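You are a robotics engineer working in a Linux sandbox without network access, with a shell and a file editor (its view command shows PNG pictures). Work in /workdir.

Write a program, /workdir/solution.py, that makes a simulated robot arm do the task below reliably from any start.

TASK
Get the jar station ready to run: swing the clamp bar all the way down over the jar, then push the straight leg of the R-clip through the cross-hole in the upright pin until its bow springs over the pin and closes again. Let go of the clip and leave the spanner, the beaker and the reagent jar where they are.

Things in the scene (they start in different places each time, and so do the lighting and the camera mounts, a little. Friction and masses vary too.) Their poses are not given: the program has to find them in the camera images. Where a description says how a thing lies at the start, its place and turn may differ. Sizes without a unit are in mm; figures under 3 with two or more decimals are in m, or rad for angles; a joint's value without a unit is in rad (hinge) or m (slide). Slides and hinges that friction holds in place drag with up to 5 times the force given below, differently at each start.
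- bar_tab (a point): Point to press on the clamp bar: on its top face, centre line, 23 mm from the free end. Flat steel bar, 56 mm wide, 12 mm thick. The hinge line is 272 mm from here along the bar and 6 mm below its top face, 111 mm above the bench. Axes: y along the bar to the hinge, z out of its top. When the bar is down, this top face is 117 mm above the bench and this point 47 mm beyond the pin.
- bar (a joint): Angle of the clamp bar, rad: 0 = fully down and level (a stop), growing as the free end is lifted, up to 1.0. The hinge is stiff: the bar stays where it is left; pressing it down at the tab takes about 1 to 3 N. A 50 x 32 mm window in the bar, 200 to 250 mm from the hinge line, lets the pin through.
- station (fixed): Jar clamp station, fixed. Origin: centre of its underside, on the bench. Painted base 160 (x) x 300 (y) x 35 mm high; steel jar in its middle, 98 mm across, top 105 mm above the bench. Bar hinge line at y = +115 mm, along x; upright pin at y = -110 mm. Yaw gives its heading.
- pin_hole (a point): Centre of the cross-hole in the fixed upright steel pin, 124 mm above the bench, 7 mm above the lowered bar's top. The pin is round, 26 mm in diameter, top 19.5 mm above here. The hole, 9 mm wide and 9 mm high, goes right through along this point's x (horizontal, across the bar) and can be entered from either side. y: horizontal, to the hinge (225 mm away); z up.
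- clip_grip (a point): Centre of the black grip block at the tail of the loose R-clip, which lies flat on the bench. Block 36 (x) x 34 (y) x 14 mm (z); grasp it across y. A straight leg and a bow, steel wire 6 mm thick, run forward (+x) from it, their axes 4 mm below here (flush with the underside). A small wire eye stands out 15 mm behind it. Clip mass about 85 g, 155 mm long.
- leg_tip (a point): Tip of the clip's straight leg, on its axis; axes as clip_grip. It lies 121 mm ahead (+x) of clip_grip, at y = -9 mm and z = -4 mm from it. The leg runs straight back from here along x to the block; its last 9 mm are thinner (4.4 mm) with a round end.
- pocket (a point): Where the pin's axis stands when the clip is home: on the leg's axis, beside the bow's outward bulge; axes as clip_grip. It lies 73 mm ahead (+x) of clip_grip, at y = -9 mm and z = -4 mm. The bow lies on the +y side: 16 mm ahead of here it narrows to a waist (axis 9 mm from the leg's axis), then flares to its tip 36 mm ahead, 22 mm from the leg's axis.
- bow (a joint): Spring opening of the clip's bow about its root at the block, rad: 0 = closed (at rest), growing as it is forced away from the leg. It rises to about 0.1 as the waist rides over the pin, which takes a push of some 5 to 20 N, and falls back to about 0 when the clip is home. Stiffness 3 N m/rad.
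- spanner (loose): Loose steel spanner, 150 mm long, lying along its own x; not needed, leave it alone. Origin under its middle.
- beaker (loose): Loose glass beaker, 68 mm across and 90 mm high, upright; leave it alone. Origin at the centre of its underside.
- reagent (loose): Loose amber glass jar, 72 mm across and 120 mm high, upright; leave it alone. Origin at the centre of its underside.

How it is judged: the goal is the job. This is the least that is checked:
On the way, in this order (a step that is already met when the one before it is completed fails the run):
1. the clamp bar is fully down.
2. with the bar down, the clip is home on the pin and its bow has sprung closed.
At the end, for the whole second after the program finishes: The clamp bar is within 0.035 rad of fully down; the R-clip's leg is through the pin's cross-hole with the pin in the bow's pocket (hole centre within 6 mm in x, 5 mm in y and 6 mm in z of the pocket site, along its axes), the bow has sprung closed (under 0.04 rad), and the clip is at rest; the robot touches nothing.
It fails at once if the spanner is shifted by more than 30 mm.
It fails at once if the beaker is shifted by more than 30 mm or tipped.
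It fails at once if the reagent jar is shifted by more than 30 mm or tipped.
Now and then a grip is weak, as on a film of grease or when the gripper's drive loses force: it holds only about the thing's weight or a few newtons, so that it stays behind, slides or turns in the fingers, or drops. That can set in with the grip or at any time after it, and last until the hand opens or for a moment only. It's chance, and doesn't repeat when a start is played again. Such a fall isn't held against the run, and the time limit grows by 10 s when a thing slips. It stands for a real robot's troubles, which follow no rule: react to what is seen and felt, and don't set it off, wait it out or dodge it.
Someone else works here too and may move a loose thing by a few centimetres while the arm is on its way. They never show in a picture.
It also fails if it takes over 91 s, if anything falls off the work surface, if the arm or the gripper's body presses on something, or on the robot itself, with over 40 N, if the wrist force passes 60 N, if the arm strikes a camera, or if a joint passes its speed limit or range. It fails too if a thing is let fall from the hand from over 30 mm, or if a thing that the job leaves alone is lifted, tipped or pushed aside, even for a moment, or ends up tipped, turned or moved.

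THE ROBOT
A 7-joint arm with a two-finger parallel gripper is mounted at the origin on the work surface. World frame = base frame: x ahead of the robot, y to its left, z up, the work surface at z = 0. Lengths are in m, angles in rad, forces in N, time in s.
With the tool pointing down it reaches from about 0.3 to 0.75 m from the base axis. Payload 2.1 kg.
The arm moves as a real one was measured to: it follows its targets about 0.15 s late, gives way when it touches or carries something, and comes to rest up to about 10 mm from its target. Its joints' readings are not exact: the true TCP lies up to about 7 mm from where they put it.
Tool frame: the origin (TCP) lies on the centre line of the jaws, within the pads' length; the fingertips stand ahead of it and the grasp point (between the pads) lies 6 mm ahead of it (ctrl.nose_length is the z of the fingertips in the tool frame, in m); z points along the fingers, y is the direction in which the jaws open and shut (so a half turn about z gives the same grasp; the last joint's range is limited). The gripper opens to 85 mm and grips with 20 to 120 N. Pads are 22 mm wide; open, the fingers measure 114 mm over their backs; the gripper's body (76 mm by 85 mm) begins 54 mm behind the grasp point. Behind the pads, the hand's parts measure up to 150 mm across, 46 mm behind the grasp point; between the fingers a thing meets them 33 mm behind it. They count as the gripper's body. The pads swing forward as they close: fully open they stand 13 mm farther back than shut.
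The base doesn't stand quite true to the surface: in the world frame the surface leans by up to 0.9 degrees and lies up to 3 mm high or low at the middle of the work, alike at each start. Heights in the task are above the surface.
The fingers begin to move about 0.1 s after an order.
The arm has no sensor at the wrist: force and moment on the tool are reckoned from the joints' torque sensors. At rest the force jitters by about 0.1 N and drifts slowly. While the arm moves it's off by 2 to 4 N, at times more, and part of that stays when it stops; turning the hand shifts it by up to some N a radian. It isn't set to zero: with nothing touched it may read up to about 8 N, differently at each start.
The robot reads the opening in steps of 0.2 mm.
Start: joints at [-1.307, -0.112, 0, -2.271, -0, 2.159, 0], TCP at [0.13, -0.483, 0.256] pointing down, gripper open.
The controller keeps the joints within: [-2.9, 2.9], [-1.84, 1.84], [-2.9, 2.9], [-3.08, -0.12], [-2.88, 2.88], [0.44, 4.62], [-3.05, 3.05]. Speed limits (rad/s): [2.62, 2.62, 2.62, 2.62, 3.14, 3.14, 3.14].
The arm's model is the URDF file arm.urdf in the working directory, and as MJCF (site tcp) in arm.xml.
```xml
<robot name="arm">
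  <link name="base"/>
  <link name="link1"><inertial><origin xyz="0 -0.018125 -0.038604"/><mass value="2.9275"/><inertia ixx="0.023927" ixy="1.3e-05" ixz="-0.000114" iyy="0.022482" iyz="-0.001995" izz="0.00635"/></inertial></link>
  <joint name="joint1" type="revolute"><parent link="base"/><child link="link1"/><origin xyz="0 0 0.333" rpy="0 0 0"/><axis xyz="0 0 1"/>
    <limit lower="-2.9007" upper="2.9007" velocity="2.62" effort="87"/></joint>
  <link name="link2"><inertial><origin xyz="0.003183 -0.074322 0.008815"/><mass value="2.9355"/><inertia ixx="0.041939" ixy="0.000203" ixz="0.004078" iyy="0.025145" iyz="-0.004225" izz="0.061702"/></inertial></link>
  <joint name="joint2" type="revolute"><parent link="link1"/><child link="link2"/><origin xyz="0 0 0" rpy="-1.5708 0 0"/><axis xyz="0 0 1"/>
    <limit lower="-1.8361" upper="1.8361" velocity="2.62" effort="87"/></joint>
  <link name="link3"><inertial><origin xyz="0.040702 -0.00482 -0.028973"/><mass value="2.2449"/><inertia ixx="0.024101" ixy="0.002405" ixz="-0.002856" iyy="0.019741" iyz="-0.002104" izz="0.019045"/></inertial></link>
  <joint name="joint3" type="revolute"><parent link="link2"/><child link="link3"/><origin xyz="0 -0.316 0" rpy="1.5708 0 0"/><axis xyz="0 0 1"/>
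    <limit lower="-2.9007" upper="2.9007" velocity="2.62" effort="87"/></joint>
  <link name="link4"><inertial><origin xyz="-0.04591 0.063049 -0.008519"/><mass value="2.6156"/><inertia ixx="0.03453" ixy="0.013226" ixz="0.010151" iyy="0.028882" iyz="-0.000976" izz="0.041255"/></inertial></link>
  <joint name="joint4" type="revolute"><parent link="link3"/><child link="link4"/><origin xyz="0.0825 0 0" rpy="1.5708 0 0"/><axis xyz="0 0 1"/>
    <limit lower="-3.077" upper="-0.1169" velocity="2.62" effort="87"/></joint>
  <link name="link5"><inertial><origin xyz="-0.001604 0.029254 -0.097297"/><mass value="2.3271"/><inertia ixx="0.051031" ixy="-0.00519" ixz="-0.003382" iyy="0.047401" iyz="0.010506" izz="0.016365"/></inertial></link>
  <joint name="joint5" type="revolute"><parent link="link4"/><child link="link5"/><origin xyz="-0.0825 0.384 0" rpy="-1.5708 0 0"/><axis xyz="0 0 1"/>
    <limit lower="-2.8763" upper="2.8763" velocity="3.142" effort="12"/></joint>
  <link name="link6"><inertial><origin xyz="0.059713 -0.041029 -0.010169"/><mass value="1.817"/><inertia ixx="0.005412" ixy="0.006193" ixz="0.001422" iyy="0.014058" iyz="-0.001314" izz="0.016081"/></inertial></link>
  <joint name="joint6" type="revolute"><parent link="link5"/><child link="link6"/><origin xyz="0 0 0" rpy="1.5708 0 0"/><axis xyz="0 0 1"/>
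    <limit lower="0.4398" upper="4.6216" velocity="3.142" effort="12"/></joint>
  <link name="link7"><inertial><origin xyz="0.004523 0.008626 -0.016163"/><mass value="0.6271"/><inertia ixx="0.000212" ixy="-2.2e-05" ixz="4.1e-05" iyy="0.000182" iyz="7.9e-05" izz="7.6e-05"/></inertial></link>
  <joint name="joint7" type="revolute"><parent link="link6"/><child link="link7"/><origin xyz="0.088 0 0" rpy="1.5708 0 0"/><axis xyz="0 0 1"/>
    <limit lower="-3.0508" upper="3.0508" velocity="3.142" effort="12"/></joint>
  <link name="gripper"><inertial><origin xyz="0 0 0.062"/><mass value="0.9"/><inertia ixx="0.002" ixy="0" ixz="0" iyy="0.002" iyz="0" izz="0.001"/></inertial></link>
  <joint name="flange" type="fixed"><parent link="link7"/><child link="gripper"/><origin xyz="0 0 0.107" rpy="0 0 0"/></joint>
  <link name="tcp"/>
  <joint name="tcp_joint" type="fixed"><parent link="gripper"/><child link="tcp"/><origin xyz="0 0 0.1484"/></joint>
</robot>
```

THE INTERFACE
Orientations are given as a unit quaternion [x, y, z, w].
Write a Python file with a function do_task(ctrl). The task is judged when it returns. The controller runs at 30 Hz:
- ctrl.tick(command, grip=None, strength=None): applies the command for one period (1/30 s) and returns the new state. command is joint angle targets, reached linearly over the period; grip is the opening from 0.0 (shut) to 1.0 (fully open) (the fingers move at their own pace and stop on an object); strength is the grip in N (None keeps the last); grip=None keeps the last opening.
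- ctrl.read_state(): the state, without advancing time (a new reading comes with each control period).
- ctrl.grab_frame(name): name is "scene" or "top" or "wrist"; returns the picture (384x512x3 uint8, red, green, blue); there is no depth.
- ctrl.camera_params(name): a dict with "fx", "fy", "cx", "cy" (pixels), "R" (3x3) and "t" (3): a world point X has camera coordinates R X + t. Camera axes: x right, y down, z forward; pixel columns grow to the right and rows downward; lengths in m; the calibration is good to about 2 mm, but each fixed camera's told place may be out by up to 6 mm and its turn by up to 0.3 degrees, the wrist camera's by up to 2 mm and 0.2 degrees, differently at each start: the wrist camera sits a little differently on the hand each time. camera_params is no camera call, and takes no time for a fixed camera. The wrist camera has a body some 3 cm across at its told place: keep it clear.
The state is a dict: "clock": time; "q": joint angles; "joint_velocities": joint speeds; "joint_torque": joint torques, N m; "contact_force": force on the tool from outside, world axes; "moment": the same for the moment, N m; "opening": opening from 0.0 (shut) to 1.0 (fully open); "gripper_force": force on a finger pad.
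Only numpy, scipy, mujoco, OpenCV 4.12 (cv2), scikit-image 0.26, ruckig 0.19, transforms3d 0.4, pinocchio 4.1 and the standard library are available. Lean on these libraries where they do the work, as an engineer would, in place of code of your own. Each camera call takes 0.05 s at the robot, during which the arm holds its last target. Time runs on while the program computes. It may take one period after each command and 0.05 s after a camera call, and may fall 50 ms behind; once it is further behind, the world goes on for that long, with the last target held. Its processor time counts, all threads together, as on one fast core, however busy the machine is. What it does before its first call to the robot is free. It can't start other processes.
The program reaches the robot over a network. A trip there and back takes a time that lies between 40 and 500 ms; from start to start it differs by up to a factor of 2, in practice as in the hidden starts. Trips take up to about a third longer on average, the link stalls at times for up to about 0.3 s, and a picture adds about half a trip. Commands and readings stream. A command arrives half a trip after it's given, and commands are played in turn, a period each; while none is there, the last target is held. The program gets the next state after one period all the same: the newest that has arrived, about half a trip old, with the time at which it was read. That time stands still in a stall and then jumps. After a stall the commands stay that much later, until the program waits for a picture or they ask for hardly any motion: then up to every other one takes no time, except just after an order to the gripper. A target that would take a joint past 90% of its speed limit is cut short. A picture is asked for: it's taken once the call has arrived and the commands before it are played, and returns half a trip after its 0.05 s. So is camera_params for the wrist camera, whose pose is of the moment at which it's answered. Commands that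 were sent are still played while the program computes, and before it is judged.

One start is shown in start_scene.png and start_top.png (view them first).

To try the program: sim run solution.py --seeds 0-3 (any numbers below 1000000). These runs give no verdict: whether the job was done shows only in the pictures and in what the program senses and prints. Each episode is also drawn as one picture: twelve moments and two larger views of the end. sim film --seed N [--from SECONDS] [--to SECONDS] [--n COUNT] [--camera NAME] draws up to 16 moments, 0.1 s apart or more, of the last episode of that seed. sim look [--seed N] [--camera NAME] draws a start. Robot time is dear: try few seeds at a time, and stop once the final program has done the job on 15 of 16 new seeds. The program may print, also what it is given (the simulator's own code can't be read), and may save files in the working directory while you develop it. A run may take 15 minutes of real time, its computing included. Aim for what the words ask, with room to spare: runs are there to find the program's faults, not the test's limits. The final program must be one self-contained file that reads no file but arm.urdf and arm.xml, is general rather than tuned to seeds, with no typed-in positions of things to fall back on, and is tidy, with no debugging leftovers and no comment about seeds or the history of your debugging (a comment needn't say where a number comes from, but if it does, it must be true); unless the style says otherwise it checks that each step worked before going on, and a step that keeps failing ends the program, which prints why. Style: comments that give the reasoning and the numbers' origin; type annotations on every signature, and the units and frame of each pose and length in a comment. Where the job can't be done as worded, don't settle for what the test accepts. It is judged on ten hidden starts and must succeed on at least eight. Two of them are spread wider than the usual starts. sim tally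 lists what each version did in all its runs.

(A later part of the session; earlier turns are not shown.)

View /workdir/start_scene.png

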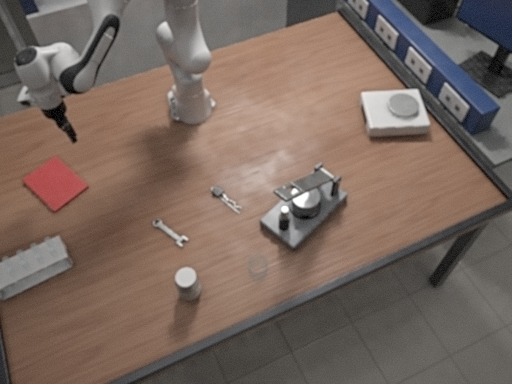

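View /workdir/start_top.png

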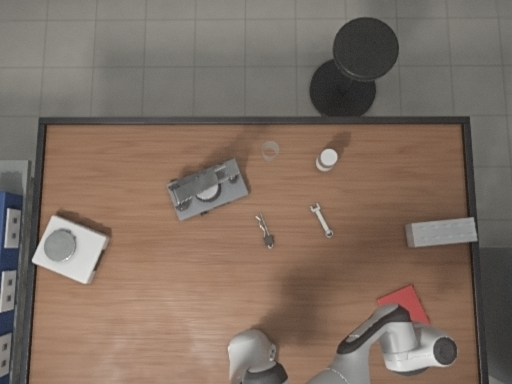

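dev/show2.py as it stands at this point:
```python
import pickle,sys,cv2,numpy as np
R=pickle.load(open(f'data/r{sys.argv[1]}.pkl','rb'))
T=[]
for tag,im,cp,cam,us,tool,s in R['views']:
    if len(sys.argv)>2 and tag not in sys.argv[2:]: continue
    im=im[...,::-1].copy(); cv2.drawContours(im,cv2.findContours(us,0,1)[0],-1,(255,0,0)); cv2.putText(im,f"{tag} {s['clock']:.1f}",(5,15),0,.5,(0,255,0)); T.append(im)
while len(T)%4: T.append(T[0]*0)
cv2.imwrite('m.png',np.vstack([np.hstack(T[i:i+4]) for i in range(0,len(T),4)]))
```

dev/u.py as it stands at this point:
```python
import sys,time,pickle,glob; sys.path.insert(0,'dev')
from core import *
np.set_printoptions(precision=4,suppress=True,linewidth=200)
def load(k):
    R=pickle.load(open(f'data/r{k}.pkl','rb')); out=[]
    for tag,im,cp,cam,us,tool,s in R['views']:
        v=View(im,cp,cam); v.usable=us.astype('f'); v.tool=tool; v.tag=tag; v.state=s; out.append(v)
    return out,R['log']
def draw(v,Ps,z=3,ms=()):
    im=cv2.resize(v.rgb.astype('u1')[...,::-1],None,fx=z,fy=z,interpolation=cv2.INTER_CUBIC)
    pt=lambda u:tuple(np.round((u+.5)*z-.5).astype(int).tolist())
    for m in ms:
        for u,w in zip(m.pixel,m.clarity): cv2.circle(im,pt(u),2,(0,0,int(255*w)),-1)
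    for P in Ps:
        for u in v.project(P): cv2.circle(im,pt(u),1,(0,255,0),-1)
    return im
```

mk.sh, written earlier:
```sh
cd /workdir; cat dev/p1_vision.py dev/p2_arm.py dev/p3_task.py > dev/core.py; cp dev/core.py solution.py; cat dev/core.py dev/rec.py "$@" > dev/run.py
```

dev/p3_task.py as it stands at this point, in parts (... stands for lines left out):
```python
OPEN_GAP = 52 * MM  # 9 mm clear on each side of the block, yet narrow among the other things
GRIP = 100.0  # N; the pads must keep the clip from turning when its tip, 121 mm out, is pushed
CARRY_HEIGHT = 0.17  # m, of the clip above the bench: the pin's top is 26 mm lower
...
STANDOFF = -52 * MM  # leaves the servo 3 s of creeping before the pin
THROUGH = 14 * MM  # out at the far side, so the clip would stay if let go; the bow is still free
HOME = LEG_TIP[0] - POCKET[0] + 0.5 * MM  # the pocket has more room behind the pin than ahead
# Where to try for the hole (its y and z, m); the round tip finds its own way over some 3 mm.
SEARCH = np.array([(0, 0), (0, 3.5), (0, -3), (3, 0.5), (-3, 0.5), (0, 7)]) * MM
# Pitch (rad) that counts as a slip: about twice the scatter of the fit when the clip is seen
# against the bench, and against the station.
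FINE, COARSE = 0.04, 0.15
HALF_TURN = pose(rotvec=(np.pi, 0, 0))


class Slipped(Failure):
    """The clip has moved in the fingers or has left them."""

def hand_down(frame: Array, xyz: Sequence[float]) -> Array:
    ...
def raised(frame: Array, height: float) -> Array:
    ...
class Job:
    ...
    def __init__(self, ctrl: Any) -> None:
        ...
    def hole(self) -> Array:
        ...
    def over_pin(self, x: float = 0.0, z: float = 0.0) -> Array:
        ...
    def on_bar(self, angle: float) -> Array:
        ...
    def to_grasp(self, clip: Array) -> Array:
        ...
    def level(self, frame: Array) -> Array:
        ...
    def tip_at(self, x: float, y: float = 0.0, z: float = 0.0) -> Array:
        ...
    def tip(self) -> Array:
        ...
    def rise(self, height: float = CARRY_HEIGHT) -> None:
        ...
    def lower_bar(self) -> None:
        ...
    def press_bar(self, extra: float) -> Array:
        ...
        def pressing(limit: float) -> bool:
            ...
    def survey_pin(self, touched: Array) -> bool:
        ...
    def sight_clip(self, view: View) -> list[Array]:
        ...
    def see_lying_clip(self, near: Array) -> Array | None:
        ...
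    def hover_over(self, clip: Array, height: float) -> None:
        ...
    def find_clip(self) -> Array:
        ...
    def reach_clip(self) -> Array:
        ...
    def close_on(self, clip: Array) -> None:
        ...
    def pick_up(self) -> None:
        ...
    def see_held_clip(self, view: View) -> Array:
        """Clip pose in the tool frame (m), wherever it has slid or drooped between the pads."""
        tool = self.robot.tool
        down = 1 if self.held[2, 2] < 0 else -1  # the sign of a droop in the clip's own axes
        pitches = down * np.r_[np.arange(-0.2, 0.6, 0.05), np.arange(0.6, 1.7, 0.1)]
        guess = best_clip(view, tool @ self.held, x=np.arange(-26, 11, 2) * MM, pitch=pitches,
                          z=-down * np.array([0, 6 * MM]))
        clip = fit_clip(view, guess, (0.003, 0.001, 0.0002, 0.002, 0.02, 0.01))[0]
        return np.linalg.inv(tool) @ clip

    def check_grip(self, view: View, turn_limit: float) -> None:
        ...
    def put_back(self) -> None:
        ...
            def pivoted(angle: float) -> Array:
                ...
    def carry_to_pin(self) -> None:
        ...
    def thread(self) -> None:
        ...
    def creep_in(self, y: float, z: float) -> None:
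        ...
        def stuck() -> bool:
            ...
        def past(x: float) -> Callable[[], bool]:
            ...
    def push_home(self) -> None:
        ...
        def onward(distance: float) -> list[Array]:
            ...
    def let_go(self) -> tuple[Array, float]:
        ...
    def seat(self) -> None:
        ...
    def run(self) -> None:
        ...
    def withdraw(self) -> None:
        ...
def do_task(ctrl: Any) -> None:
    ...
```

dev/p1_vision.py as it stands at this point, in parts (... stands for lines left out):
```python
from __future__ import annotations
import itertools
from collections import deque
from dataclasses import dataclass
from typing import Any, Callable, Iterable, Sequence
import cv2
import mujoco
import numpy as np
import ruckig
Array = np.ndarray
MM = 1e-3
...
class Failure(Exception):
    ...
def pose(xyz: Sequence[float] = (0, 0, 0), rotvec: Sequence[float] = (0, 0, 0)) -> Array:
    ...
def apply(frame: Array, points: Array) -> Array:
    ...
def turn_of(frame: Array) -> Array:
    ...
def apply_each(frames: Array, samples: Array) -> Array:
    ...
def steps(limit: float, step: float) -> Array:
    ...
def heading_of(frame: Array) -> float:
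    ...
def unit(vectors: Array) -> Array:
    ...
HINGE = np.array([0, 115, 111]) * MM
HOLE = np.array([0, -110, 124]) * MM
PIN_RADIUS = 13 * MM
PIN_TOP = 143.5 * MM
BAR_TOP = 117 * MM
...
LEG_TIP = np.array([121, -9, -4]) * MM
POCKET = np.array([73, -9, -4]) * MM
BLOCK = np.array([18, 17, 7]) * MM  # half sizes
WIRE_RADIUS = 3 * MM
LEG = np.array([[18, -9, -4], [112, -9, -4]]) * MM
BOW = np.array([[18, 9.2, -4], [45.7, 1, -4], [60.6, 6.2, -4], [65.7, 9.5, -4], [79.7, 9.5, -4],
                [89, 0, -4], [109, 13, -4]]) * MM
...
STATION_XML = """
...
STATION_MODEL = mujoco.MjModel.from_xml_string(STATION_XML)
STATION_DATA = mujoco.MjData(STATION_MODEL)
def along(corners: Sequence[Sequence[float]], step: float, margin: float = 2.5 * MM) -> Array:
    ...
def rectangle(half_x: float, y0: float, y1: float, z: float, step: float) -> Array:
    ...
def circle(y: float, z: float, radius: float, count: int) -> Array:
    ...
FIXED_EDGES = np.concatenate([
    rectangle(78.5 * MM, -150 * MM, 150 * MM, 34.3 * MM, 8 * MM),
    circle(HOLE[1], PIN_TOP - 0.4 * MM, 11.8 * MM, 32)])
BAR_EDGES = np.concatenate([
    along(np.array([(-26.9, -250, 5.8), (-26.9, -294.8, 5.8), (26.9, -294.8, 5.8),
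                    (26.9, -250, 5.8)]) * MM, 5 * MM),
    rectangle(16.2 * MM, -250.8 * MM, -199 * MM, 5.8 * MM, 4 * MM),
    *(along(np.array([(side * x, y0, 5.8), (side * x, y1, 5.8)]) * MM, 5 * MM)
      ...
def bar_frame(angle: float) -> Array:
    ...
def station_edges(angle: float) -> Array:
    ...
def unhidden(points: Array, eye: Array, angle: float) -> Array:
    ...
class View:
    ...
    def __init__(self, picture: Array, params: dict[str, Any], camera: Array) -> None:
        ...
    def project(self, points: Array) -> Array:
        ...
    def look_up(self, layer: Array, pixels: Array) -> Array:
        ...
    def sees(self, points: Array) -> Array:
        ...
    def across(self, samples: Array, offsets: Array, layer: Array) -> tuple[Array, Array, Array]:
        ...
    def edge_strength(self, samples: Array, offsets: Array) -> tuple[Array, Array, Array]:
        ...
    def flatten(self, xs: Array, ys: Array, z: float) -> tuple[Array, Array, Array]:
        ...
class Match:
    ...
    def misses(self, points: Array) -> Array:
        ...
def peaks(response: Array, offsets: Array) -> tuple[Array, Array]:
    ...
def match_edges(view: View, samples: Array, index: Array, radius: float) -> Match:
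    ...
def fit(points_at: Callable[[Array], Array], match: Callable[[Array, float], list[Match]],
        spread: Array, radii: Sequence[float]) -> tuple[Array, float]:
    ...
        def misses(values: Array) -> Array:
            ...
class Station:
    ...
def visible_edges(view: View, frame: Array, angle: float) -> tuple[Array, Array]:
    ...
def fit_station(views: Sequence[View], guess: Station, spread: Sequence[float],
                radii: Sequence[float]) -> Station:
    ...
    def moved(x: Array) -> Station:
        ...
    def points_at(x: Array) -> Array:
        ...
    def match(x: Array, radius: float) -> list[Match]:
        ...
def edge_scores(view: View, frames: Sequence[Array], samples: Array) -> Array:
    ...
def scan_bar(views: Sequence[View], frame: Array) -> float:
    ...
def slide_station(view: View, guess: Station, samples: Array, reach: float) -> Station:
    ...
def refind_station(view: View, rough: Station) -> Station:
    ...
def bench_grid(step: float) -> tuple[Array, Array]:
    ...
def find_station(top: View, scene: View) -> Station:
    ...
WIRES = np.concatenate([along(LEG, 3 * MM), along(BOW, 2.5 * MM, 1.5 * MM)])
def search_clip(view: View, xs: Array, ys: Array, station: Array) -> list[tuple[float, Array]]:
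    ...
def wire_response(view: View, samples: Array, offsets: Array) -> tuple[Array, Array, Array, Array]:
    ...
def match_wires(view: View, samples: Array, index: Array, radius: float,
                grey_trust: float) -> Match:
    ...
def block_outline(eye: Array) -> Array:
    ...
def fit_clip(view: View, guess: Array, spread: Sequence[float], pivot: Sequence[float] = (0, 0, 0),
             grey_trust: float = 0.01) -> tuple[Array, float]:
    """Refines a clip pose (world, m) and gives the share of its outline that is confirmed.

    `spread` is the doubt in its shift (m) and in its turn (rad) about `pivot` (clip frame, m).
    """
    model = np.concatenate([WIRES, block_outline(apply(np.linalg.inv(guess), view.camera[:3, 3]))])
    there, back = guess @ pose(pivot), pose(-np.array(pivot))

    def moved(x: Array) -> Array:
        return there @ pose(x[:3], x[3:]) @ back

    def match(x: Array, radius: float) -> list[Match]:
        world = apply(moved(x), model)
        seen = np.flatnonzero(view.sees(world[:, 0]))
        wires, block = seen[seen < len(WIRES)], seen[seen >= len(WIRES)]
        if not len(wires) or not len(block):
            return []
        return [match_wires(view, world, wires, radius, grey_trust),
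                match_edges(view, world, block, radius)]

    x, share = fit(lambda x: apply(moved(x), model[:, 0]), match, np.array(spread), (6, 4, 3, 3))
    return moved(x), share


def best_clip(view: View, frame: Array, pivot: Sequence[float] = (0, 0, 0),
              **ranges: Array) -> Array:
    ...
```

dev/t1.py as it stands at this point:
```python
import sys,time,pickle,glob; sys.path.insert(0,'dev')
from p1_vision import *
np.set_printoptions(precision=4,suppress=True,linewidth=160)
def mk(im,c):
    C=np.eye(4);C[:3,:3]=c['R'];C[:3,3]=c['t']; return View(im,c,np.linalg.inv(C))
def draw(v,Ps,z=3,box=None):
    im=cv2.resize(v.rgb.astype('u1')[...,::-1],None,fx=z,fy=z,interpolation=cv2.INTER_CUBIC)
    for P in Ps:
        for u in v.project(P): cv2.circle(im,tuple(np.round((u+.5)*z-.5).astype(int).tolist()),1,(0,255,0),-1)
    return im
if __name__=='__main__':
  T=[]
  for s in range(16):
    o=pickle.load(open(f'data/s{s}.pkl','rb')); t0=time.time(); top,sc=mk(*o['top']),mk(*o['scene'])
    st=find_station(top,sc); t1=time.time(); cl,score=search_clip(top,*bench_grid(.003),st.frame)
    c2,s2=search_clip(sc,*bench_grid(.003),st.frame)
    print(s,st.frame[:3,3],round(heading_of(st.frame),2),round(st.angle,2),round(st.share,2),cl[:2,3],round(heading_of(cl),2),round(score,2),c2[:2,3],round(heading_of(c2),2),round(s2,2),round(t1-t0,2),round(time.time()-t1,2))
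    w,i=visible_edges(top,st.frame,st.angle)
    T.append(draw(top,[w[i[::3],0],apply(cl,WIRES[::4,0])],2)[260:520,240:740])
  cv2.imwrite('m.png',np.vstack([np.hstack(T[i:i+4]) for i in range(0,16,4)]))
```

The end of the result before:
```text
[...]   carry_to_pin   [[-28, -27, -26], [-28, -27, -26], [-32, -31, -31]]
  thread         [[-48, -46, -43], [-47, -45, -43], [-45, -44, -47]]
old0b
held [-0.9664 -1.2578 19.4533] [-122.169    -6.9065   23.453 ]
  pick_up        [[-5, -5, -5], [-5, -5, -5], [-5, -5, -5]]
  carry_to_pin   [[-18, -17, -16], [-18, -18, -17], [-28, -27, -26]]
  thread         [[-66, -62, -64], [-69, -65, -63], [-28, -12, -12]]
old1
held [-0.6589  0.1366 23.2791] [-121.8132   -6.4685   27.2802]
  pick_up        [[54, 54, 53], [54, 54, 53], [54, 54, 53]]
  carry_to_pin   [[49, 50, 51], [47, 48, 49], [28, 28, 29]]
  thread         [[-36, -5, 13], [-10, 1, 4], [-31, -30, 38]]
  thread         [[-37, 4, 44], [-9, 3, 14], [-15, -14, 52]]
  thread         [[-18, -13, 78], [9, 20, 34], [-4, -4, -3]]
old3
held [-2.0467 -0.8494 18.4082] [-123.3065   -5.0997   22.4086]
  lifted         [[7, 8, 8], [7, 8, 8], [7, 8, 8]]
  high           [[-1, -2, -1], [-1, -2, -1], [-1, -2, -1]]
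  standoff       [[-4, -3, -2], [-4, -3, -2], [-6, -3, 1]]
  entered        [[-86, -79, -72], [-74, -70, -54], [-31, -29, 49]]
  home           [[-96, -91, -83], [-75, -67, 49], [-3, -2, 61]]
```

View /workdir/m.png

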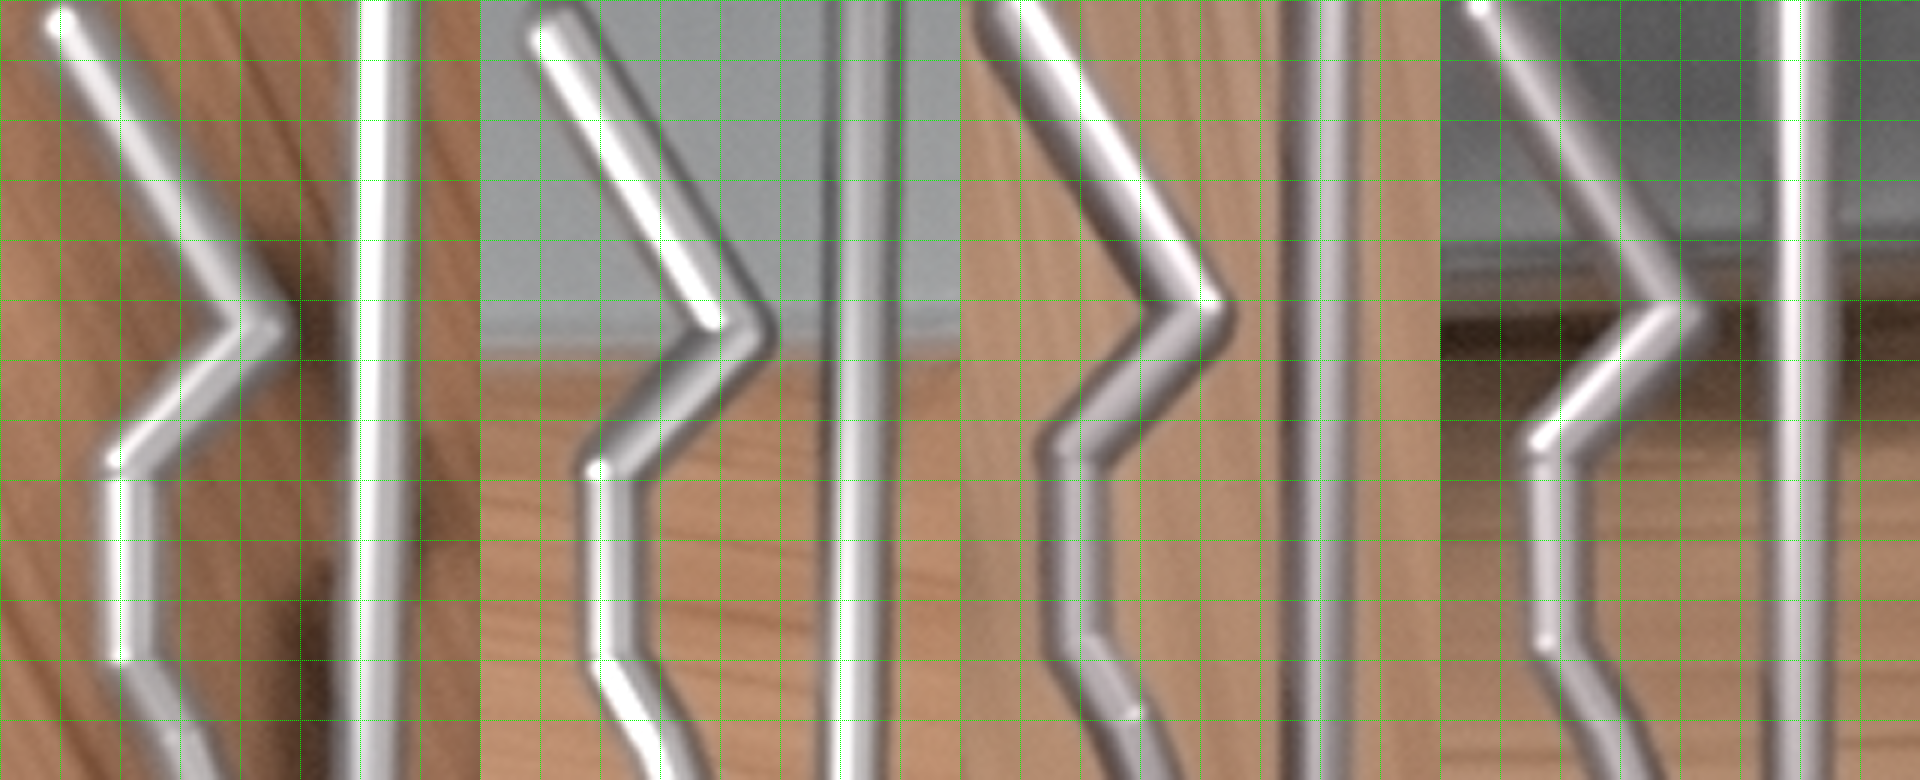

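```bash
cd /workdir; sed -i 's/(0.003, 0.001, 0.0002, 0.002, 0.02, 0.01))\[0\]/(0.003, 0.001, 0.0002, 0.002, 0.2, 0.01))[0]/; s/FINE, COARSE = 0.04, 0.15/FINE, COARSE = 0.05, 0.16/' dev/p3_task.py; sed -i 's/grey_trust: float = 0.01/grey_trust: float = 0.1/' dev/p1_vision.py; sh dev/mk.sh dev/wig.py; sim run dev/run.py --seeds 4-7
```

```text
seed 4: ran (73.35 s, 0.82 s of it while the program computed)
  peaks (forces smoothed over 0.04 s; joint_speed as a share of its limit): {'wrist_N': 16.96, 'joint_speed': 0.64}
  printed:
      0.0 __init__ (array([0.587, 0.313]), -0.09, np.float64(0.69), 0.84, array([ 0.4,  0.1,  0. , -2.3,  0. ,  2.4, -2.6]))
      refind [0.603 0.308 0.003] [-0.002 -0.019 -0.119] 0.71 0.91
     10.1 press_bar [575.605 148.845 119.946]
       vis [587.1   202.419 124.776] -0.0 touch-vis 2.2
     13.0 survey_pin (True, array([586.906, 203.332, 126.989]), array([-0.002, -0.019, -0.117]), 0.73)
      [0.92] 17.6 see_lying_clip (array([ 429.837, -165.021,   16.616]), array([-0.006, -0.018,  0.303]))
      [0.96] 19.4 see_lying_clip (array([ 432.048, -163.255,    8.498]), array([-0.006, -0.018,  0.31 ]))
     22.6 close_on [ 4.   5.5 20.5] [  1. -13.  10.] tip [-117.1   -2.2   22.9]
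      [0.90]  [0.90] 23.9 see_held_clip [ 0.6 -1.  20.9] [ 1. -9. 62.] tip [-120.8   -2.5   23.8] gap 31.4 97N tip [   9.4 -338.1 -101.7]
     23.9 pick_up [ 0.6 -1.  21. ] [  1. -13.  62.] tip [-120.8   -2.4   23.4]
      [0.55] 29.5 see_held_clip [ 5.6 -1.4 21.2] [  10. -291.   60.] tip [-111.7   -3.3   -9.7] gap 30.9 107N tip [-56.5  -5.   -4.2]
    Starting over with the clip: the clip slid 5 mm and turned -0.28 rad in the fingers.
     37.3 put_back 
      [0.92] 37.8 see_lying_clip (array([ 424.603, -162.733,    8.164]), array([-0.006, -0.018,  0.331]))
      [0.95] 39.2 see_lying_clip (array([ 424.661, -163.352,    8.563]), array([-0.006, -0.018,  0.332]))
     42.4 close_on [ 2.9  7.5 20.3] [  2. -11.  11.] tip [-118.2   -0.2   22.9]
      [0.92]  [0.92] 43.7 see_held_clip [-0.3 -1.  21. ] [  2. -14.  76.] tip [-121.7   -0.8   23.3] gap 31.6 96N tip [   1.7 -336.5 -104.7]
     43.7 pick_up [-0.3 -0.9 21. ] [  2. -12.  74.] tip [-121.7   -0.9   23.6]
      [0.81] 49.3 see_held_clip [-0.4 -1.2 21. ] [  2. -25.  79.] tip [-121.8   -0.7   22. ] gap 31.6 97N tip [-57.2  -4.2  -4.5]
      [0.75] 55.3 see_held_clip [-0.2 -0.7 21. ] [  3. -48.  74.] tip [-121.6   -0.7   19.3] gap 31.6 97N tip [14.7  0.9  1.1]
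       SWEEP z range -7.1 3.1 mid -2.0 F [ 4.2 -3.3] M [0.19 0.31]
       SWEEP y range -2.6 2.1 mid -0.3 F [-0.4 -4.4] M [ 0.2  -0.38]
     69.4 push_home [47.332  1.188  1.018]
      [0.68] 70.4 let_go 47.3
    The bar is down and the clip is home.
    rec 97635
seed 5: ran (59.75 s, 0.8 s of it while the program computed)
  peaks (forces smoothed over 0.04 s; joint_speed as a share of its limit): {'wrist_N': 14.42, 'joint_speed': 0.89}
  printed:
      0.0 __init__ (array([0.578, 0.19 ]), 0.07, np.float64(0.49), 0.93, array([-1.3,  0.3,  1.5, -2.4, -0.5,  2.4, -2.7]))
      refind [0.593 0.187 0.003] [ 0.007 -0.018  0.046] 0.48 0.87
      9.3 press_bar [594.203  28.413 121.122]
       vis [594.399  77.592 127.329] -0.001 touch-vis 1.2
     12.3 survey_pin (True, array([594.069,  78.1  , 128.486]), array([ 0.007, -0.019,  0.045]), 0.75)
      [0.94] 15.8 see_lying_clip (array([652.093, -44.237,  11.23 ]), array([-0.027, -0.013,  3.003]))
      [0.97] 17.5 see_lying_clip (array([651.325, -42.465,  10.392]), array([-0.027, -0.013,  3.006]))
     20.6 close_on [-3.7 -1.3 20.1] [ -7.  12. -13.] tip [-124.5  -11.8   25.5]
      [0.79]  [0.92] 21.9 see_held_clip [-4.9 -0.8 19.9] [ -5. 206. -11.] tip [-122.4  -11.2   48.6] gap 30.9 103N tip [ -57.   -93.5 -105.9]
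    Starting over with the clip: the clip didn't come up with the hand as it lay.
     24.2 put_back 
      [0.89] 24.7 see_lying_clip (array([649.882, -41.595,  11.519]), array([-0.027, -0.013,  3.019]))
      [0.90] 26.1 see_lying_clip (array([650.155, -41.449,  10.966]), array([-0.027, -0.013,  3.02 ]))
     29.2 close_on [-1.2 -0.7 19.5] [-8. 16. -1.] tip [-122.1   -9.8   25.4]
      [0.94]  [0.94] 30.6 see_held_clip [-1.  -1.2 20.3] [-8. 10.  3.] tip [-122.    -9.9   25.4] gap 31.2 100N tip [ -59.5  -94.2 -105.8]
     30.6 pick_up [-1.  -1.3 20.3] [-8. 16.  3.] tip [-122.   -10.    26.2]
      [0.85] 35.0 see_held_clip [-0.5 -1.1 20.3] [-8.  5.  3.] tip [-121.5   -9.7   24.8] gap 31.2 100N tip [-59.7  -2.6  -0.6]
      [0.72] 41.8 see_held_clip [-0.3 -0.7 20.3] [ -8. -72.   5.] tip [-121.3   -9.2   15.6] gap 31.2 101N tip [18.3  0.7 -0.2]
       SWEEP z range -7.1 4.8 mid -1.2 F [ 7.8 -7.9] M [-0.25  0.62]
       SWEEP y range -2.9 1.5 mid -0.7 F [ 3.6 -2.7] M [ 0.29 -0.3 ]
     55.9 push_home [47.061  1.432  0.613]
      [0.70] 56.9 let_go 45.3
    The bar is down and the clip is home.
    rec 67311
seed 6: ran (53.31 s, 0.54 s of it while the program computed)
  peaks (forces smoothed over 0.04 s; joint_speed as a share of its limit): {'wrist_N': 23.46, 'joint_speed': 0.93}
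  printed:
      0.0 __init__ (array([0.566, 0.261]), 0.01, np.float64(0.85), 0.83, array([-1.1,  0.3,  1.4, -2.4, -0.4,  2.4, -2.5]))
      refind [0.58  0.261 0.004] [ 0.035 -0.021 -0.031] 0.89 0.9
     10.3 press_bar [566.656  96.961 120.467]
       vis [574.034 149.963 127.33 ] 0.007 touch-vis 2.1
     13.8 survey_pin (True, array([573.878, 150.21 , 129.452]), array([ 0.035, -0.021, -0.026]), 0.71)
      [0.98] 17.1 see_lying_clip (array([ 456.354, -243.751,   13.635]), array([ 0.042, -0.003, -0.985]))
      [0.91] 19.0 see_lying_clip (array([ 457.595, -242.661,   13.657]), array([ 0.042, -0.003, -0.986]))
     22.3 close_on [ 4.3  3.8 16.9] [ 18. -15.   2.] tip [-116.8   -4.9   19.2]
      [0.89]  [0.89] 23.8 see_held_clip [ 3.  -1.5 16.9] [ 18. -24.  54.] tip [-118.3   -4.    18. ] gap 31.4 97N tip [ -31.  -504.6  -85.5]
     23.8 pick_up [ 2.9 -1.6 16.8] [ 17. -16.  53.] tip [-118.4   -4.1   19.1]
      [0.72] 28.0 see_held_clip [ 3.1 -1.7 16.8] [ 18. -42.  57.] tip [-118.3   -3.7   15.8] gap 31.4 97N tip [-58.9  -4.3  -0. ]
      [0.68] 34.7 see_held_clip [ 3.1 -1.9 16.8] [16. 45. 55.] tip [-117.9   -4.1   26.3] gap 31.4 97N tip [16.  -0.8 -0.5]
       SWEEP z range -9.3 5.6 mid -1.9 F [ 5.4 -7.5] M [0.07 0.39]
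       SWEEP y range -2.5 2.1 mid -0.2 F [ 3.8 -3.8] M [ 0.14 -0.3 ]
     49.2 push_home [47.299  1.002 -0.69 ]
      [0.69] 50.3 let_go 46.2
    The bar is down and the clip is home.
    rec 156055
seed 7: ran (50.48 s, 0.53 s of it while the program computed)
  peaks (forces smoothed over 0.04 s; joint_speed as a share of its limit): {'wrist_N': 12.36, 'joint_speed': 0.67}
  printed:
      0.0 __init__ (array([0.56 , 0.289]), -0.3, np.float64(0.54), 0.74, array([ 0.5,  0. , -0. , -2.4, -0. ,  2.5, -2.4]))
      refind [0.573 0.289 0.006] [ 0.022 -0.025 -0.32 ] 0.58 0.87
      9.4 press_bar [515.325 134.902 119.587]
       vis [532.868 181.995 127.003] 0.002 touch-vis 0.9
     12.5 survey_pin (True, array([532.711, 182.331, 127.886]), array([ 0.021, -0.025, -0.325]), 0.72)
      [0.95] 15.7 see_lying_clip (array([ 569.188, -339.858,   15.594]), array([ 0.043,  0.02 , -2.908]))
      [0.95] 17.4 see_lying_clip (array([ 569.01 , -338.732,   14.839]), array([ 0.043,  0.02 , -2.91 ]))
     20.5 close_on [-2.2 -1.9 19.3] [ -0.  20. -18.] tip [-122.9  -13.1   25.7]
      [0.89]  [0.89] 21.7 see_held_clip [-1.1  0.  19.4] [ -0.  20. -27.] tip [-121.7  -12.3   25.7] gap 31.1 99N tip [ 103.9 -543.1  -91.2]
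     21.7 pick_up [-1.1 -0.1 19.3] [ -0.  20. -26.] tip [-121.8  -12.2   25.8]
      [0.79] 26.2 see_held_clip [-0.8 -0.  19.4] [ -0.   8. -24.] tip [-121.5  -11.9   24.3] gap 31.1 99N tip [-57.5  -4.7  -4.5]
      [0.63] 32.5 see_held_clip [-1.  -0.1 19.4] [  0.  52. -27.] tip [-121.4  -12.4   29.7] gap 31.1 99N tip [15.4  0.8 -0.4]
       SWEEP z range -6.7 1.1 mid -2.8 F [ 2.  -4.3] M [0.06 0.35]
       SWEEP y range -2.4 1.8 mid -0.3 F [ 3.6 -2.5] M [ 0.31 -0.27]
     46.5 push_home [48.397  1.426  0.526]
      [0.76] 47.6 let_go 45.2
    The bar is down and the clip is home.
    rec 39049
seed 4 drawn, picture: /workdir/pics/film_29_4.png
seed 5 drawn, picture: /workdir/pics/film_29_5.png
seed 6 drawn, picture: /workdir/pics/film_29_6.png
seed 7 drawn, picture: /workdir/pics/film_29_7.png
4 run
```

```bash
cd /workdir; python dev/show2.py 97635; cat > dev/t10.py <<'E'
from u import *
ims=[]
for k in sys.argv[1:]:
    R=pickle.load(open(f'data/r{k}.pkl','rb')); log=R['log']
    v=np.array([s['joint_velocities'] for c,_,s in log])/np.array([2.62]*4+[3.14]*3); i,j=np.unravel_index(np.abs(v).argmax(),v.shape); print(k,'peak',log[i][2]['clock'],j,v[i,j],log[i][2]['q'].round(2))
    g=[(round(s['clock'],1),round(s['gripper_force']),round(s['opening']*85,1)) for c,_,s in log]; print([b for a,b in zip(g,g[1:]) if b[0]>15 and abs(a[1]-b[1])>12])
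    if R['wig']:
        im=np.full((400,480,3),255,'u1'); L=R['wig'][2]
        for z in range(-10,11,2): cv2.line(im,(240+z*22,0),(240+z*22,400),(0,0,0) if z==0 else (220,220,220))
        cv2.polylines(im,[np.c_[240+22*L[:,2],200-18*(L[:,5]-L[0,5])].astype('i')],False,(255,0,0)); cv2.polylines(im,[np.c_[240+22*L[:,2],200+150*(L[:,7]-L[0,7])].astype('i')],False,(0,0,255)); ims.append(im)
if ims: cv2.imwrite('m2.png',np.hstack(ims))
E
python dev/t10.py 97635 67311 156055 39049
```

View /workdir/m.png

View /workdir/m2.png

```text
97635 peak 15.5167 6 0.639312050245261 [ 0.05 -0.09 -0.02 -2.46 -0.01  2.35  0.03]
[(22.4, 98, 31.4), (36.7, 58, 32.4), (36.7, 16, 33.4), (42.2, 53, 33.2), (42.2, 96, 31.6), (69.6, 2, 35.1)]
67311 peak 2.4333 2 0.8920669106019844 [-1.6  -0.39  1.33 -2.4   0.18  1.78 -2.05]
[(20.4, 100, 31.2), (21.4, 48, 32.6), (21.4, 14, 33.4), (21.5, 103, 30.9), (22.4, 35, 32.8), (23.8, 4, 33.8), (29.0, 101, 31.2), (56.1, 0, 34.7)]
156055 peak 2.6417 2 0.9329774395059072 [-1.32 -0.55  1.25 -2.4   0.25  1.65 -1.92]
[(22.1, 51, 33.2), (22.1, 97, 31.4), (49.4, 23, 34.0), (49.5, 0, 38.4)]
39049 peak 1.8833 0 0.6710244519773512 [-0.48 -0.71  0.03 -2.7   0.    1.99 -1.08]
[(20.3, 94, 31.2), (46.8, 18, 33.6), (46.8, 0, 39.4)]
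```

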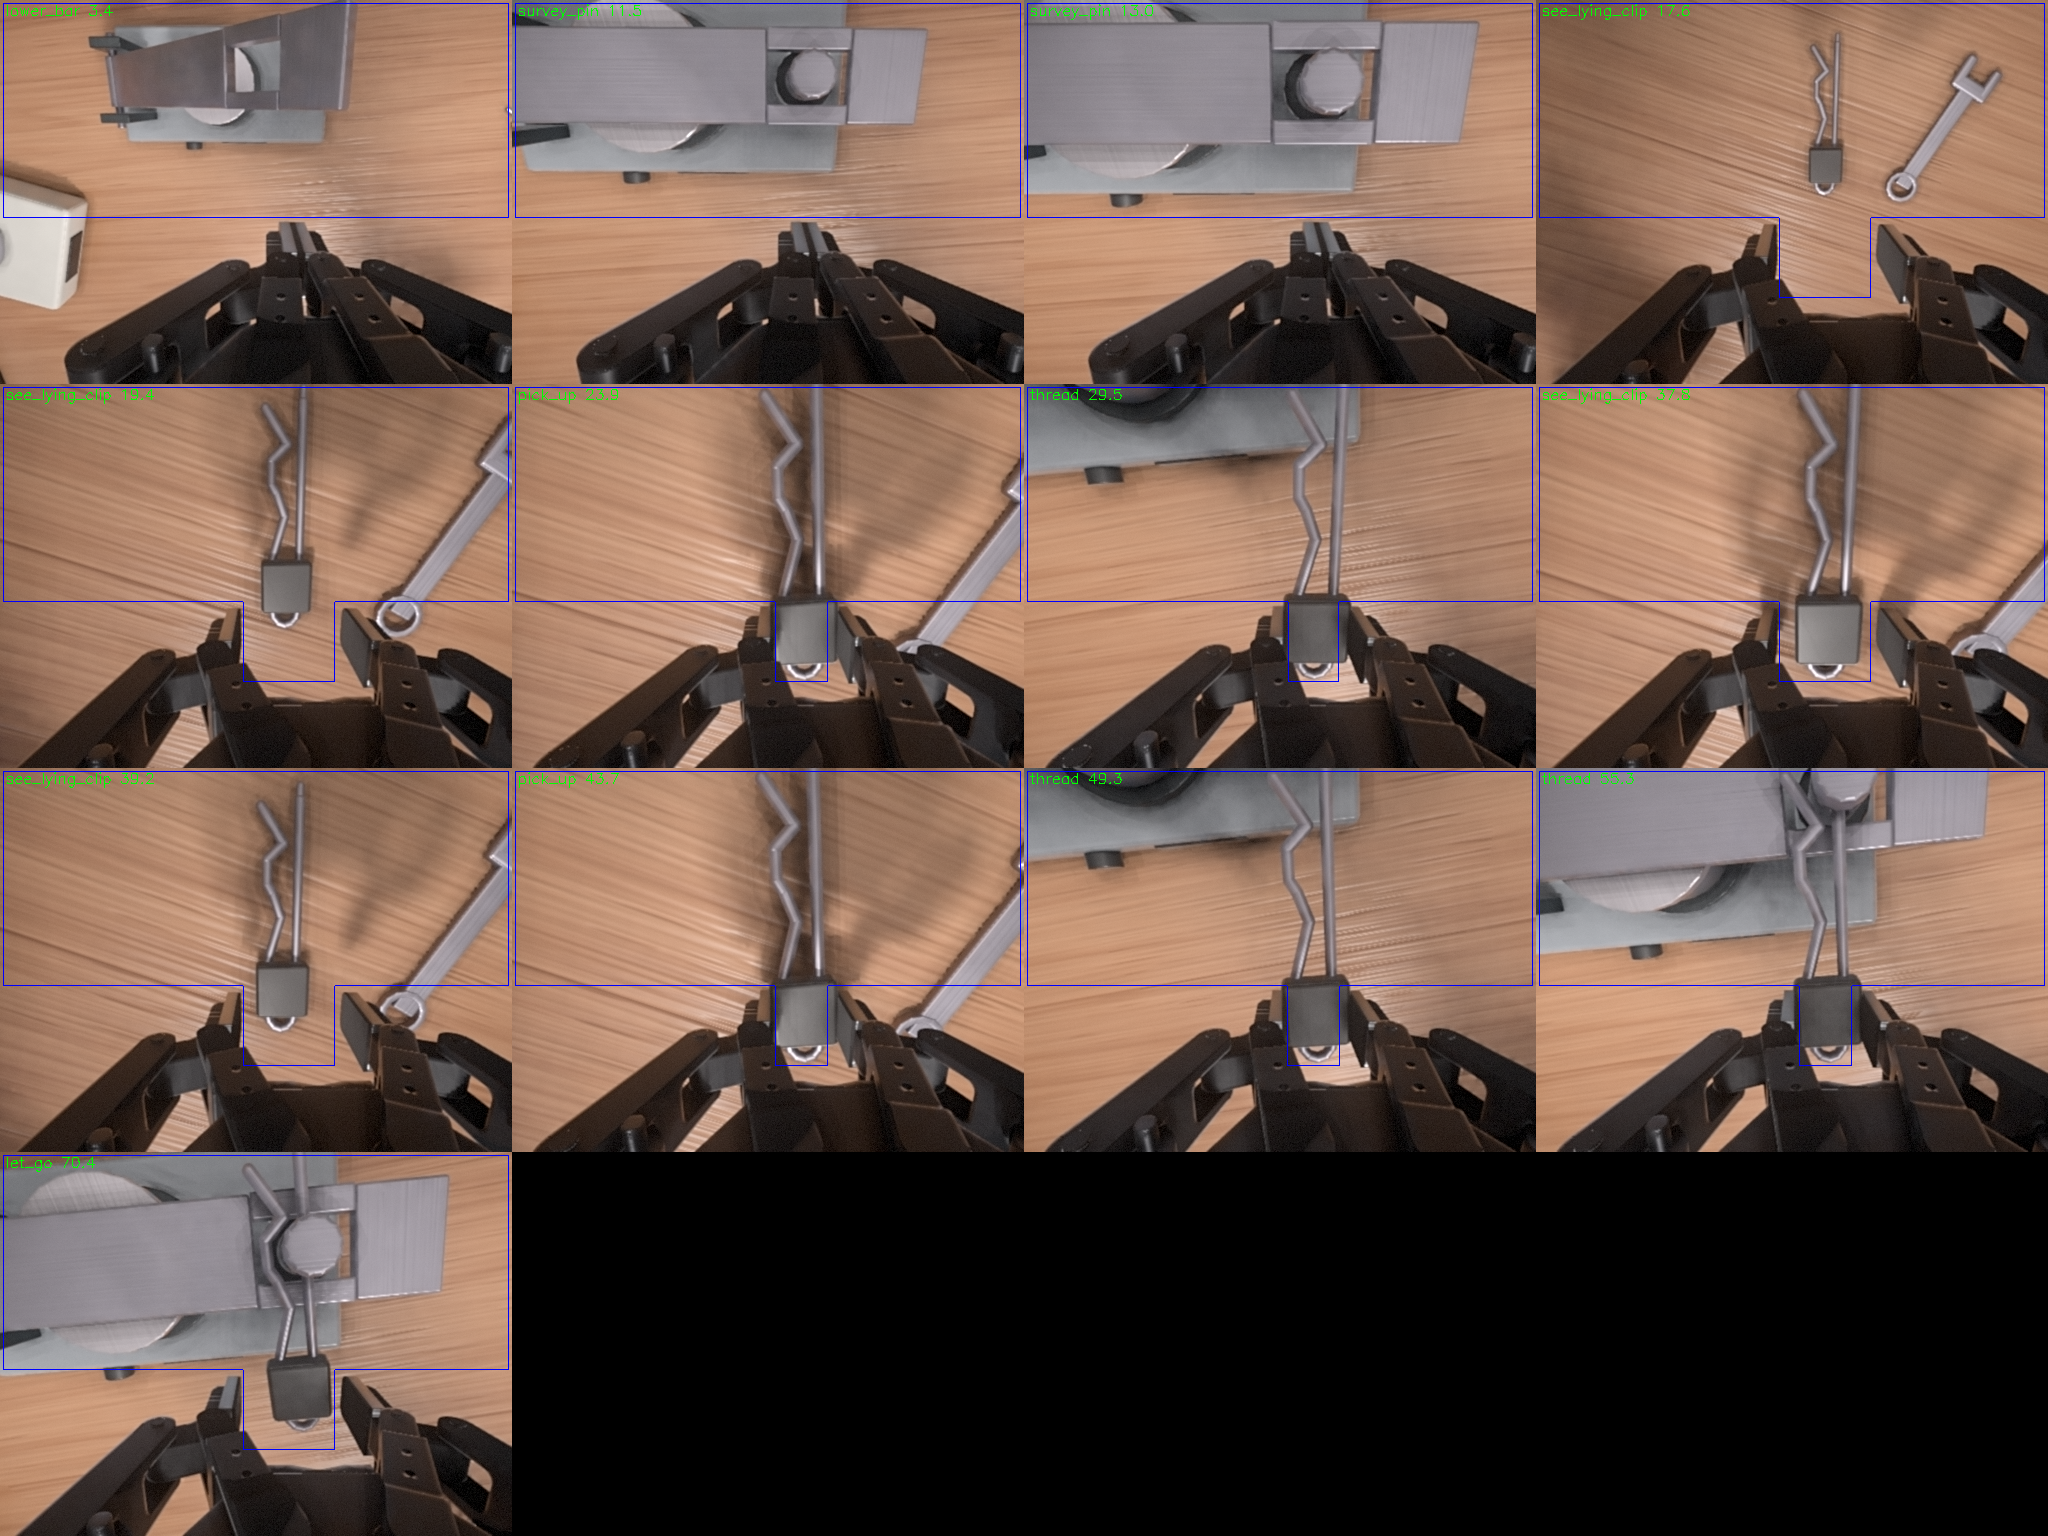

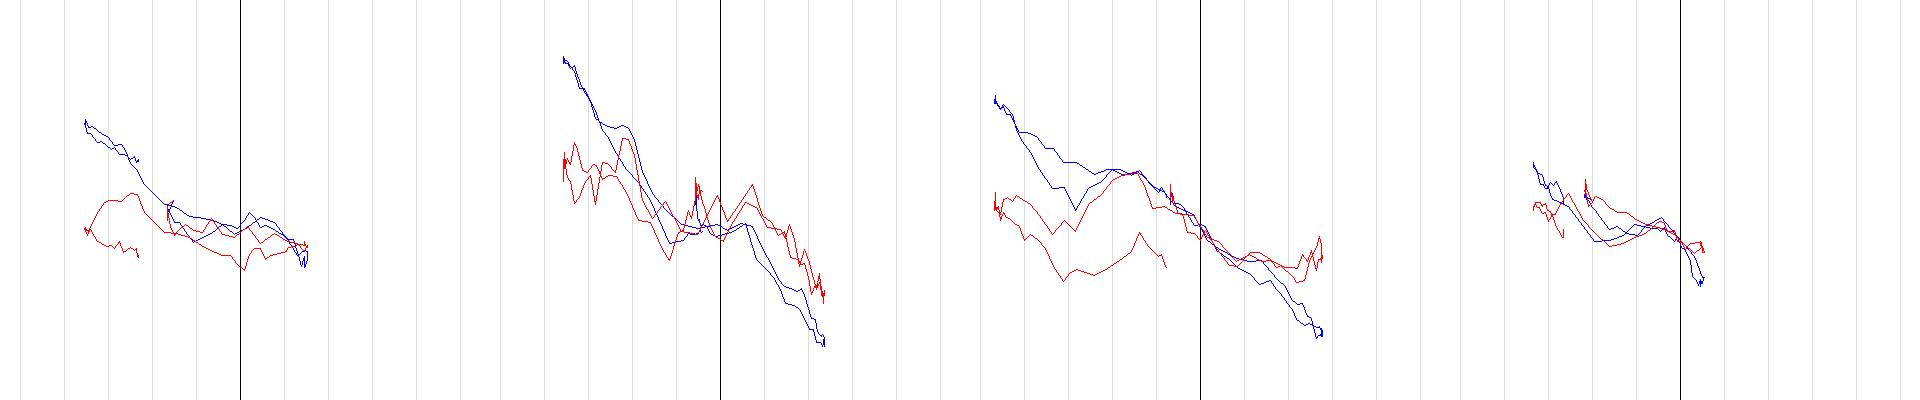

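```bash
cd /workdir; mkdir -p looks; for s in $(seq 100 179); do f=$(sim look --seed $s --camera top | awk '{print $2}'); mv $f looks/$s.png; done; cat > dev/t11.py <<'E'
from t1 import mk
from u import *
c=pickle.load(open('data/s3.pkl','rb'))['top'][1]; rows=[];ims={}
for s in range(100,180):
    v=mk(cv2.imread(f'looks/{s}.png')[...,::-1],c); v=View(v.rgb,c,v.camera); st=find_station(v,v); f=search_clip(v,*bench_grid(.003),st.frame)
    cl=f[0][1]; xs,ys=bench_grid(.003); g,b,_=v.flatten(xs,ys,.12); w=cv2.blur((b*g).astype('f'),(15,15)); w[:,ys>0]=0; w[xs<.55]=0; w[:,ys<-.5]=0; i,j=np.unravel_index(w.argmax(),w.shape)
    inv=np.linalg.inv(cl); pts=apply(st.frame,np.array([[x,y,0] for x in np.linspace(-.028,.028,5) for y in np.linspace(-.18,0,19)])); P=apply(inv,pts)[:,:2]; k=np.linalg.norm(P,axis=1).argmin()
    rg=apply(inv,np.array([xs[i],ys[j],0]))[:2]; rows.append((s,*st.frame[:2,3],heading_of(st.frame),st.angle,st.share,*cl[:2,3],f[0][0],f[1][0] if len(f)>1 else 0,*P[k],*rg)); ims[s]=v.rgb[110:290,110:390,::-1].astype('u1')
R=np.array(rows); np.set_printoptions(precision=3); print(R.min(0),R.max(0),sep='\n')
a=R[np.argsort(np.linalg.norm(R[:,10:12],axis=1))[:5]]; b=R[np.argsort(np.linalg.norm(R[:,12:14],axis=1))[:5]]; d=R[np.argsort(R[:,8]-R[:,9])[:5]]; print(a,b,d,sep='\n')
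cv2.imwrite('m.png',cv2.resize(np.vstack([np.hstack([ims[int(s)] for s in x[:,0]]) for x in (a,b,d)]),None,fx=1.4,fy=1.4))
E
sed -i 's/^from p1_vision import/from core import/' dev/t1.py; python dev/t11.py
```

View /workdir/m.png

```text
[100.      0.463   0.077  -0.513   0.379   0.688   0.353  -0.432   0.216   0.099  -0.458  -0.403  -1.02   -0.398]
[179.      0.691   0.366   2.922   0.866   0.99    0.881   0.681   0.54    0.51    0.547   0.498   0.966   0.263]
[[108.      0.516   0.17   -0.032   0.546   0.905   0.536  -0.045   0.514   0.442  -0.033   0.012   0.275   0.109]
 [142.      0.565   0.219   0.441   0.762   0.908   0.596  -0.033   0.374   0.113   0.038   0.07    0.071  -0.237]
 [152.      0.589   0.12   -0.154   0.684   0.982   0.44   -0.06    0.517   0.381  -0.007   0.093   0.186   0.231]
 [131.      0.538   0.245   0.024   0.516   0.798   0.608  -0.06    0.477   0.128   0.126  -0.035  -0.283   0.039]
 [116.      0.608   0.192   0.17    0.639   0.822   0.47   -0.03    0.351   0.159   0.073  -0.127  -0.156  -0.28 ]]
[[165.      0.608   0.128  -0.017   0.795   0.908   0.638  -0.27    0.376   0.101  -0.173  -0.132  -0.078   0.062]
 [164.      0.594   0.211  -0.019   0.539   0.946   0.572  -0.195   0.426   0.107   0.058  -0.219  -0.113   0.011]
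 [119.      0.544   0.161  -0.154   0.795   0.98    0.566  -0.234   0.316   0.146   0.164  -0.138  -0.099  -0.066]
 [113.      0.543   0.087  -0.101   0.686   0.954   0.659  -0.225   0.419   0.349  -0.014  -0.168  -0.127   0.006]
 [175.      0.613   0.277   0.228   0.478   0.942   0.581  -0.135   0.455   0.254  -0.128  -0.196  -0.074   0.114]]
[[167.      0.568   0.111  -0.215   0.796   0.986   0.878   0.153   0.38    0.379  -0.038   0.284  -0.425   0.201]
 [110.      0.558   0.247   0.118   0.583   0.961   0.878   0.606   0.511   0.51    0.345  -0.304   0.913  -0.245]
 [121.      0.48    0.286   0.02    0.654   0.901   0.854   0.678   0.269   0.266  -0.366   0.373  -0.957   0.199]
 [169.      0.511   0.358   0.309   0.573   0.883   0.428  -0.198   0.357   0.352   0.331  -0.21   -0.152  -0.181]
 [158.      0.551   0.244   0.17    0.753   0.917   0.371  -0.258   0.309   0.304   0.183   0.32    0.336   0.   ]]
```

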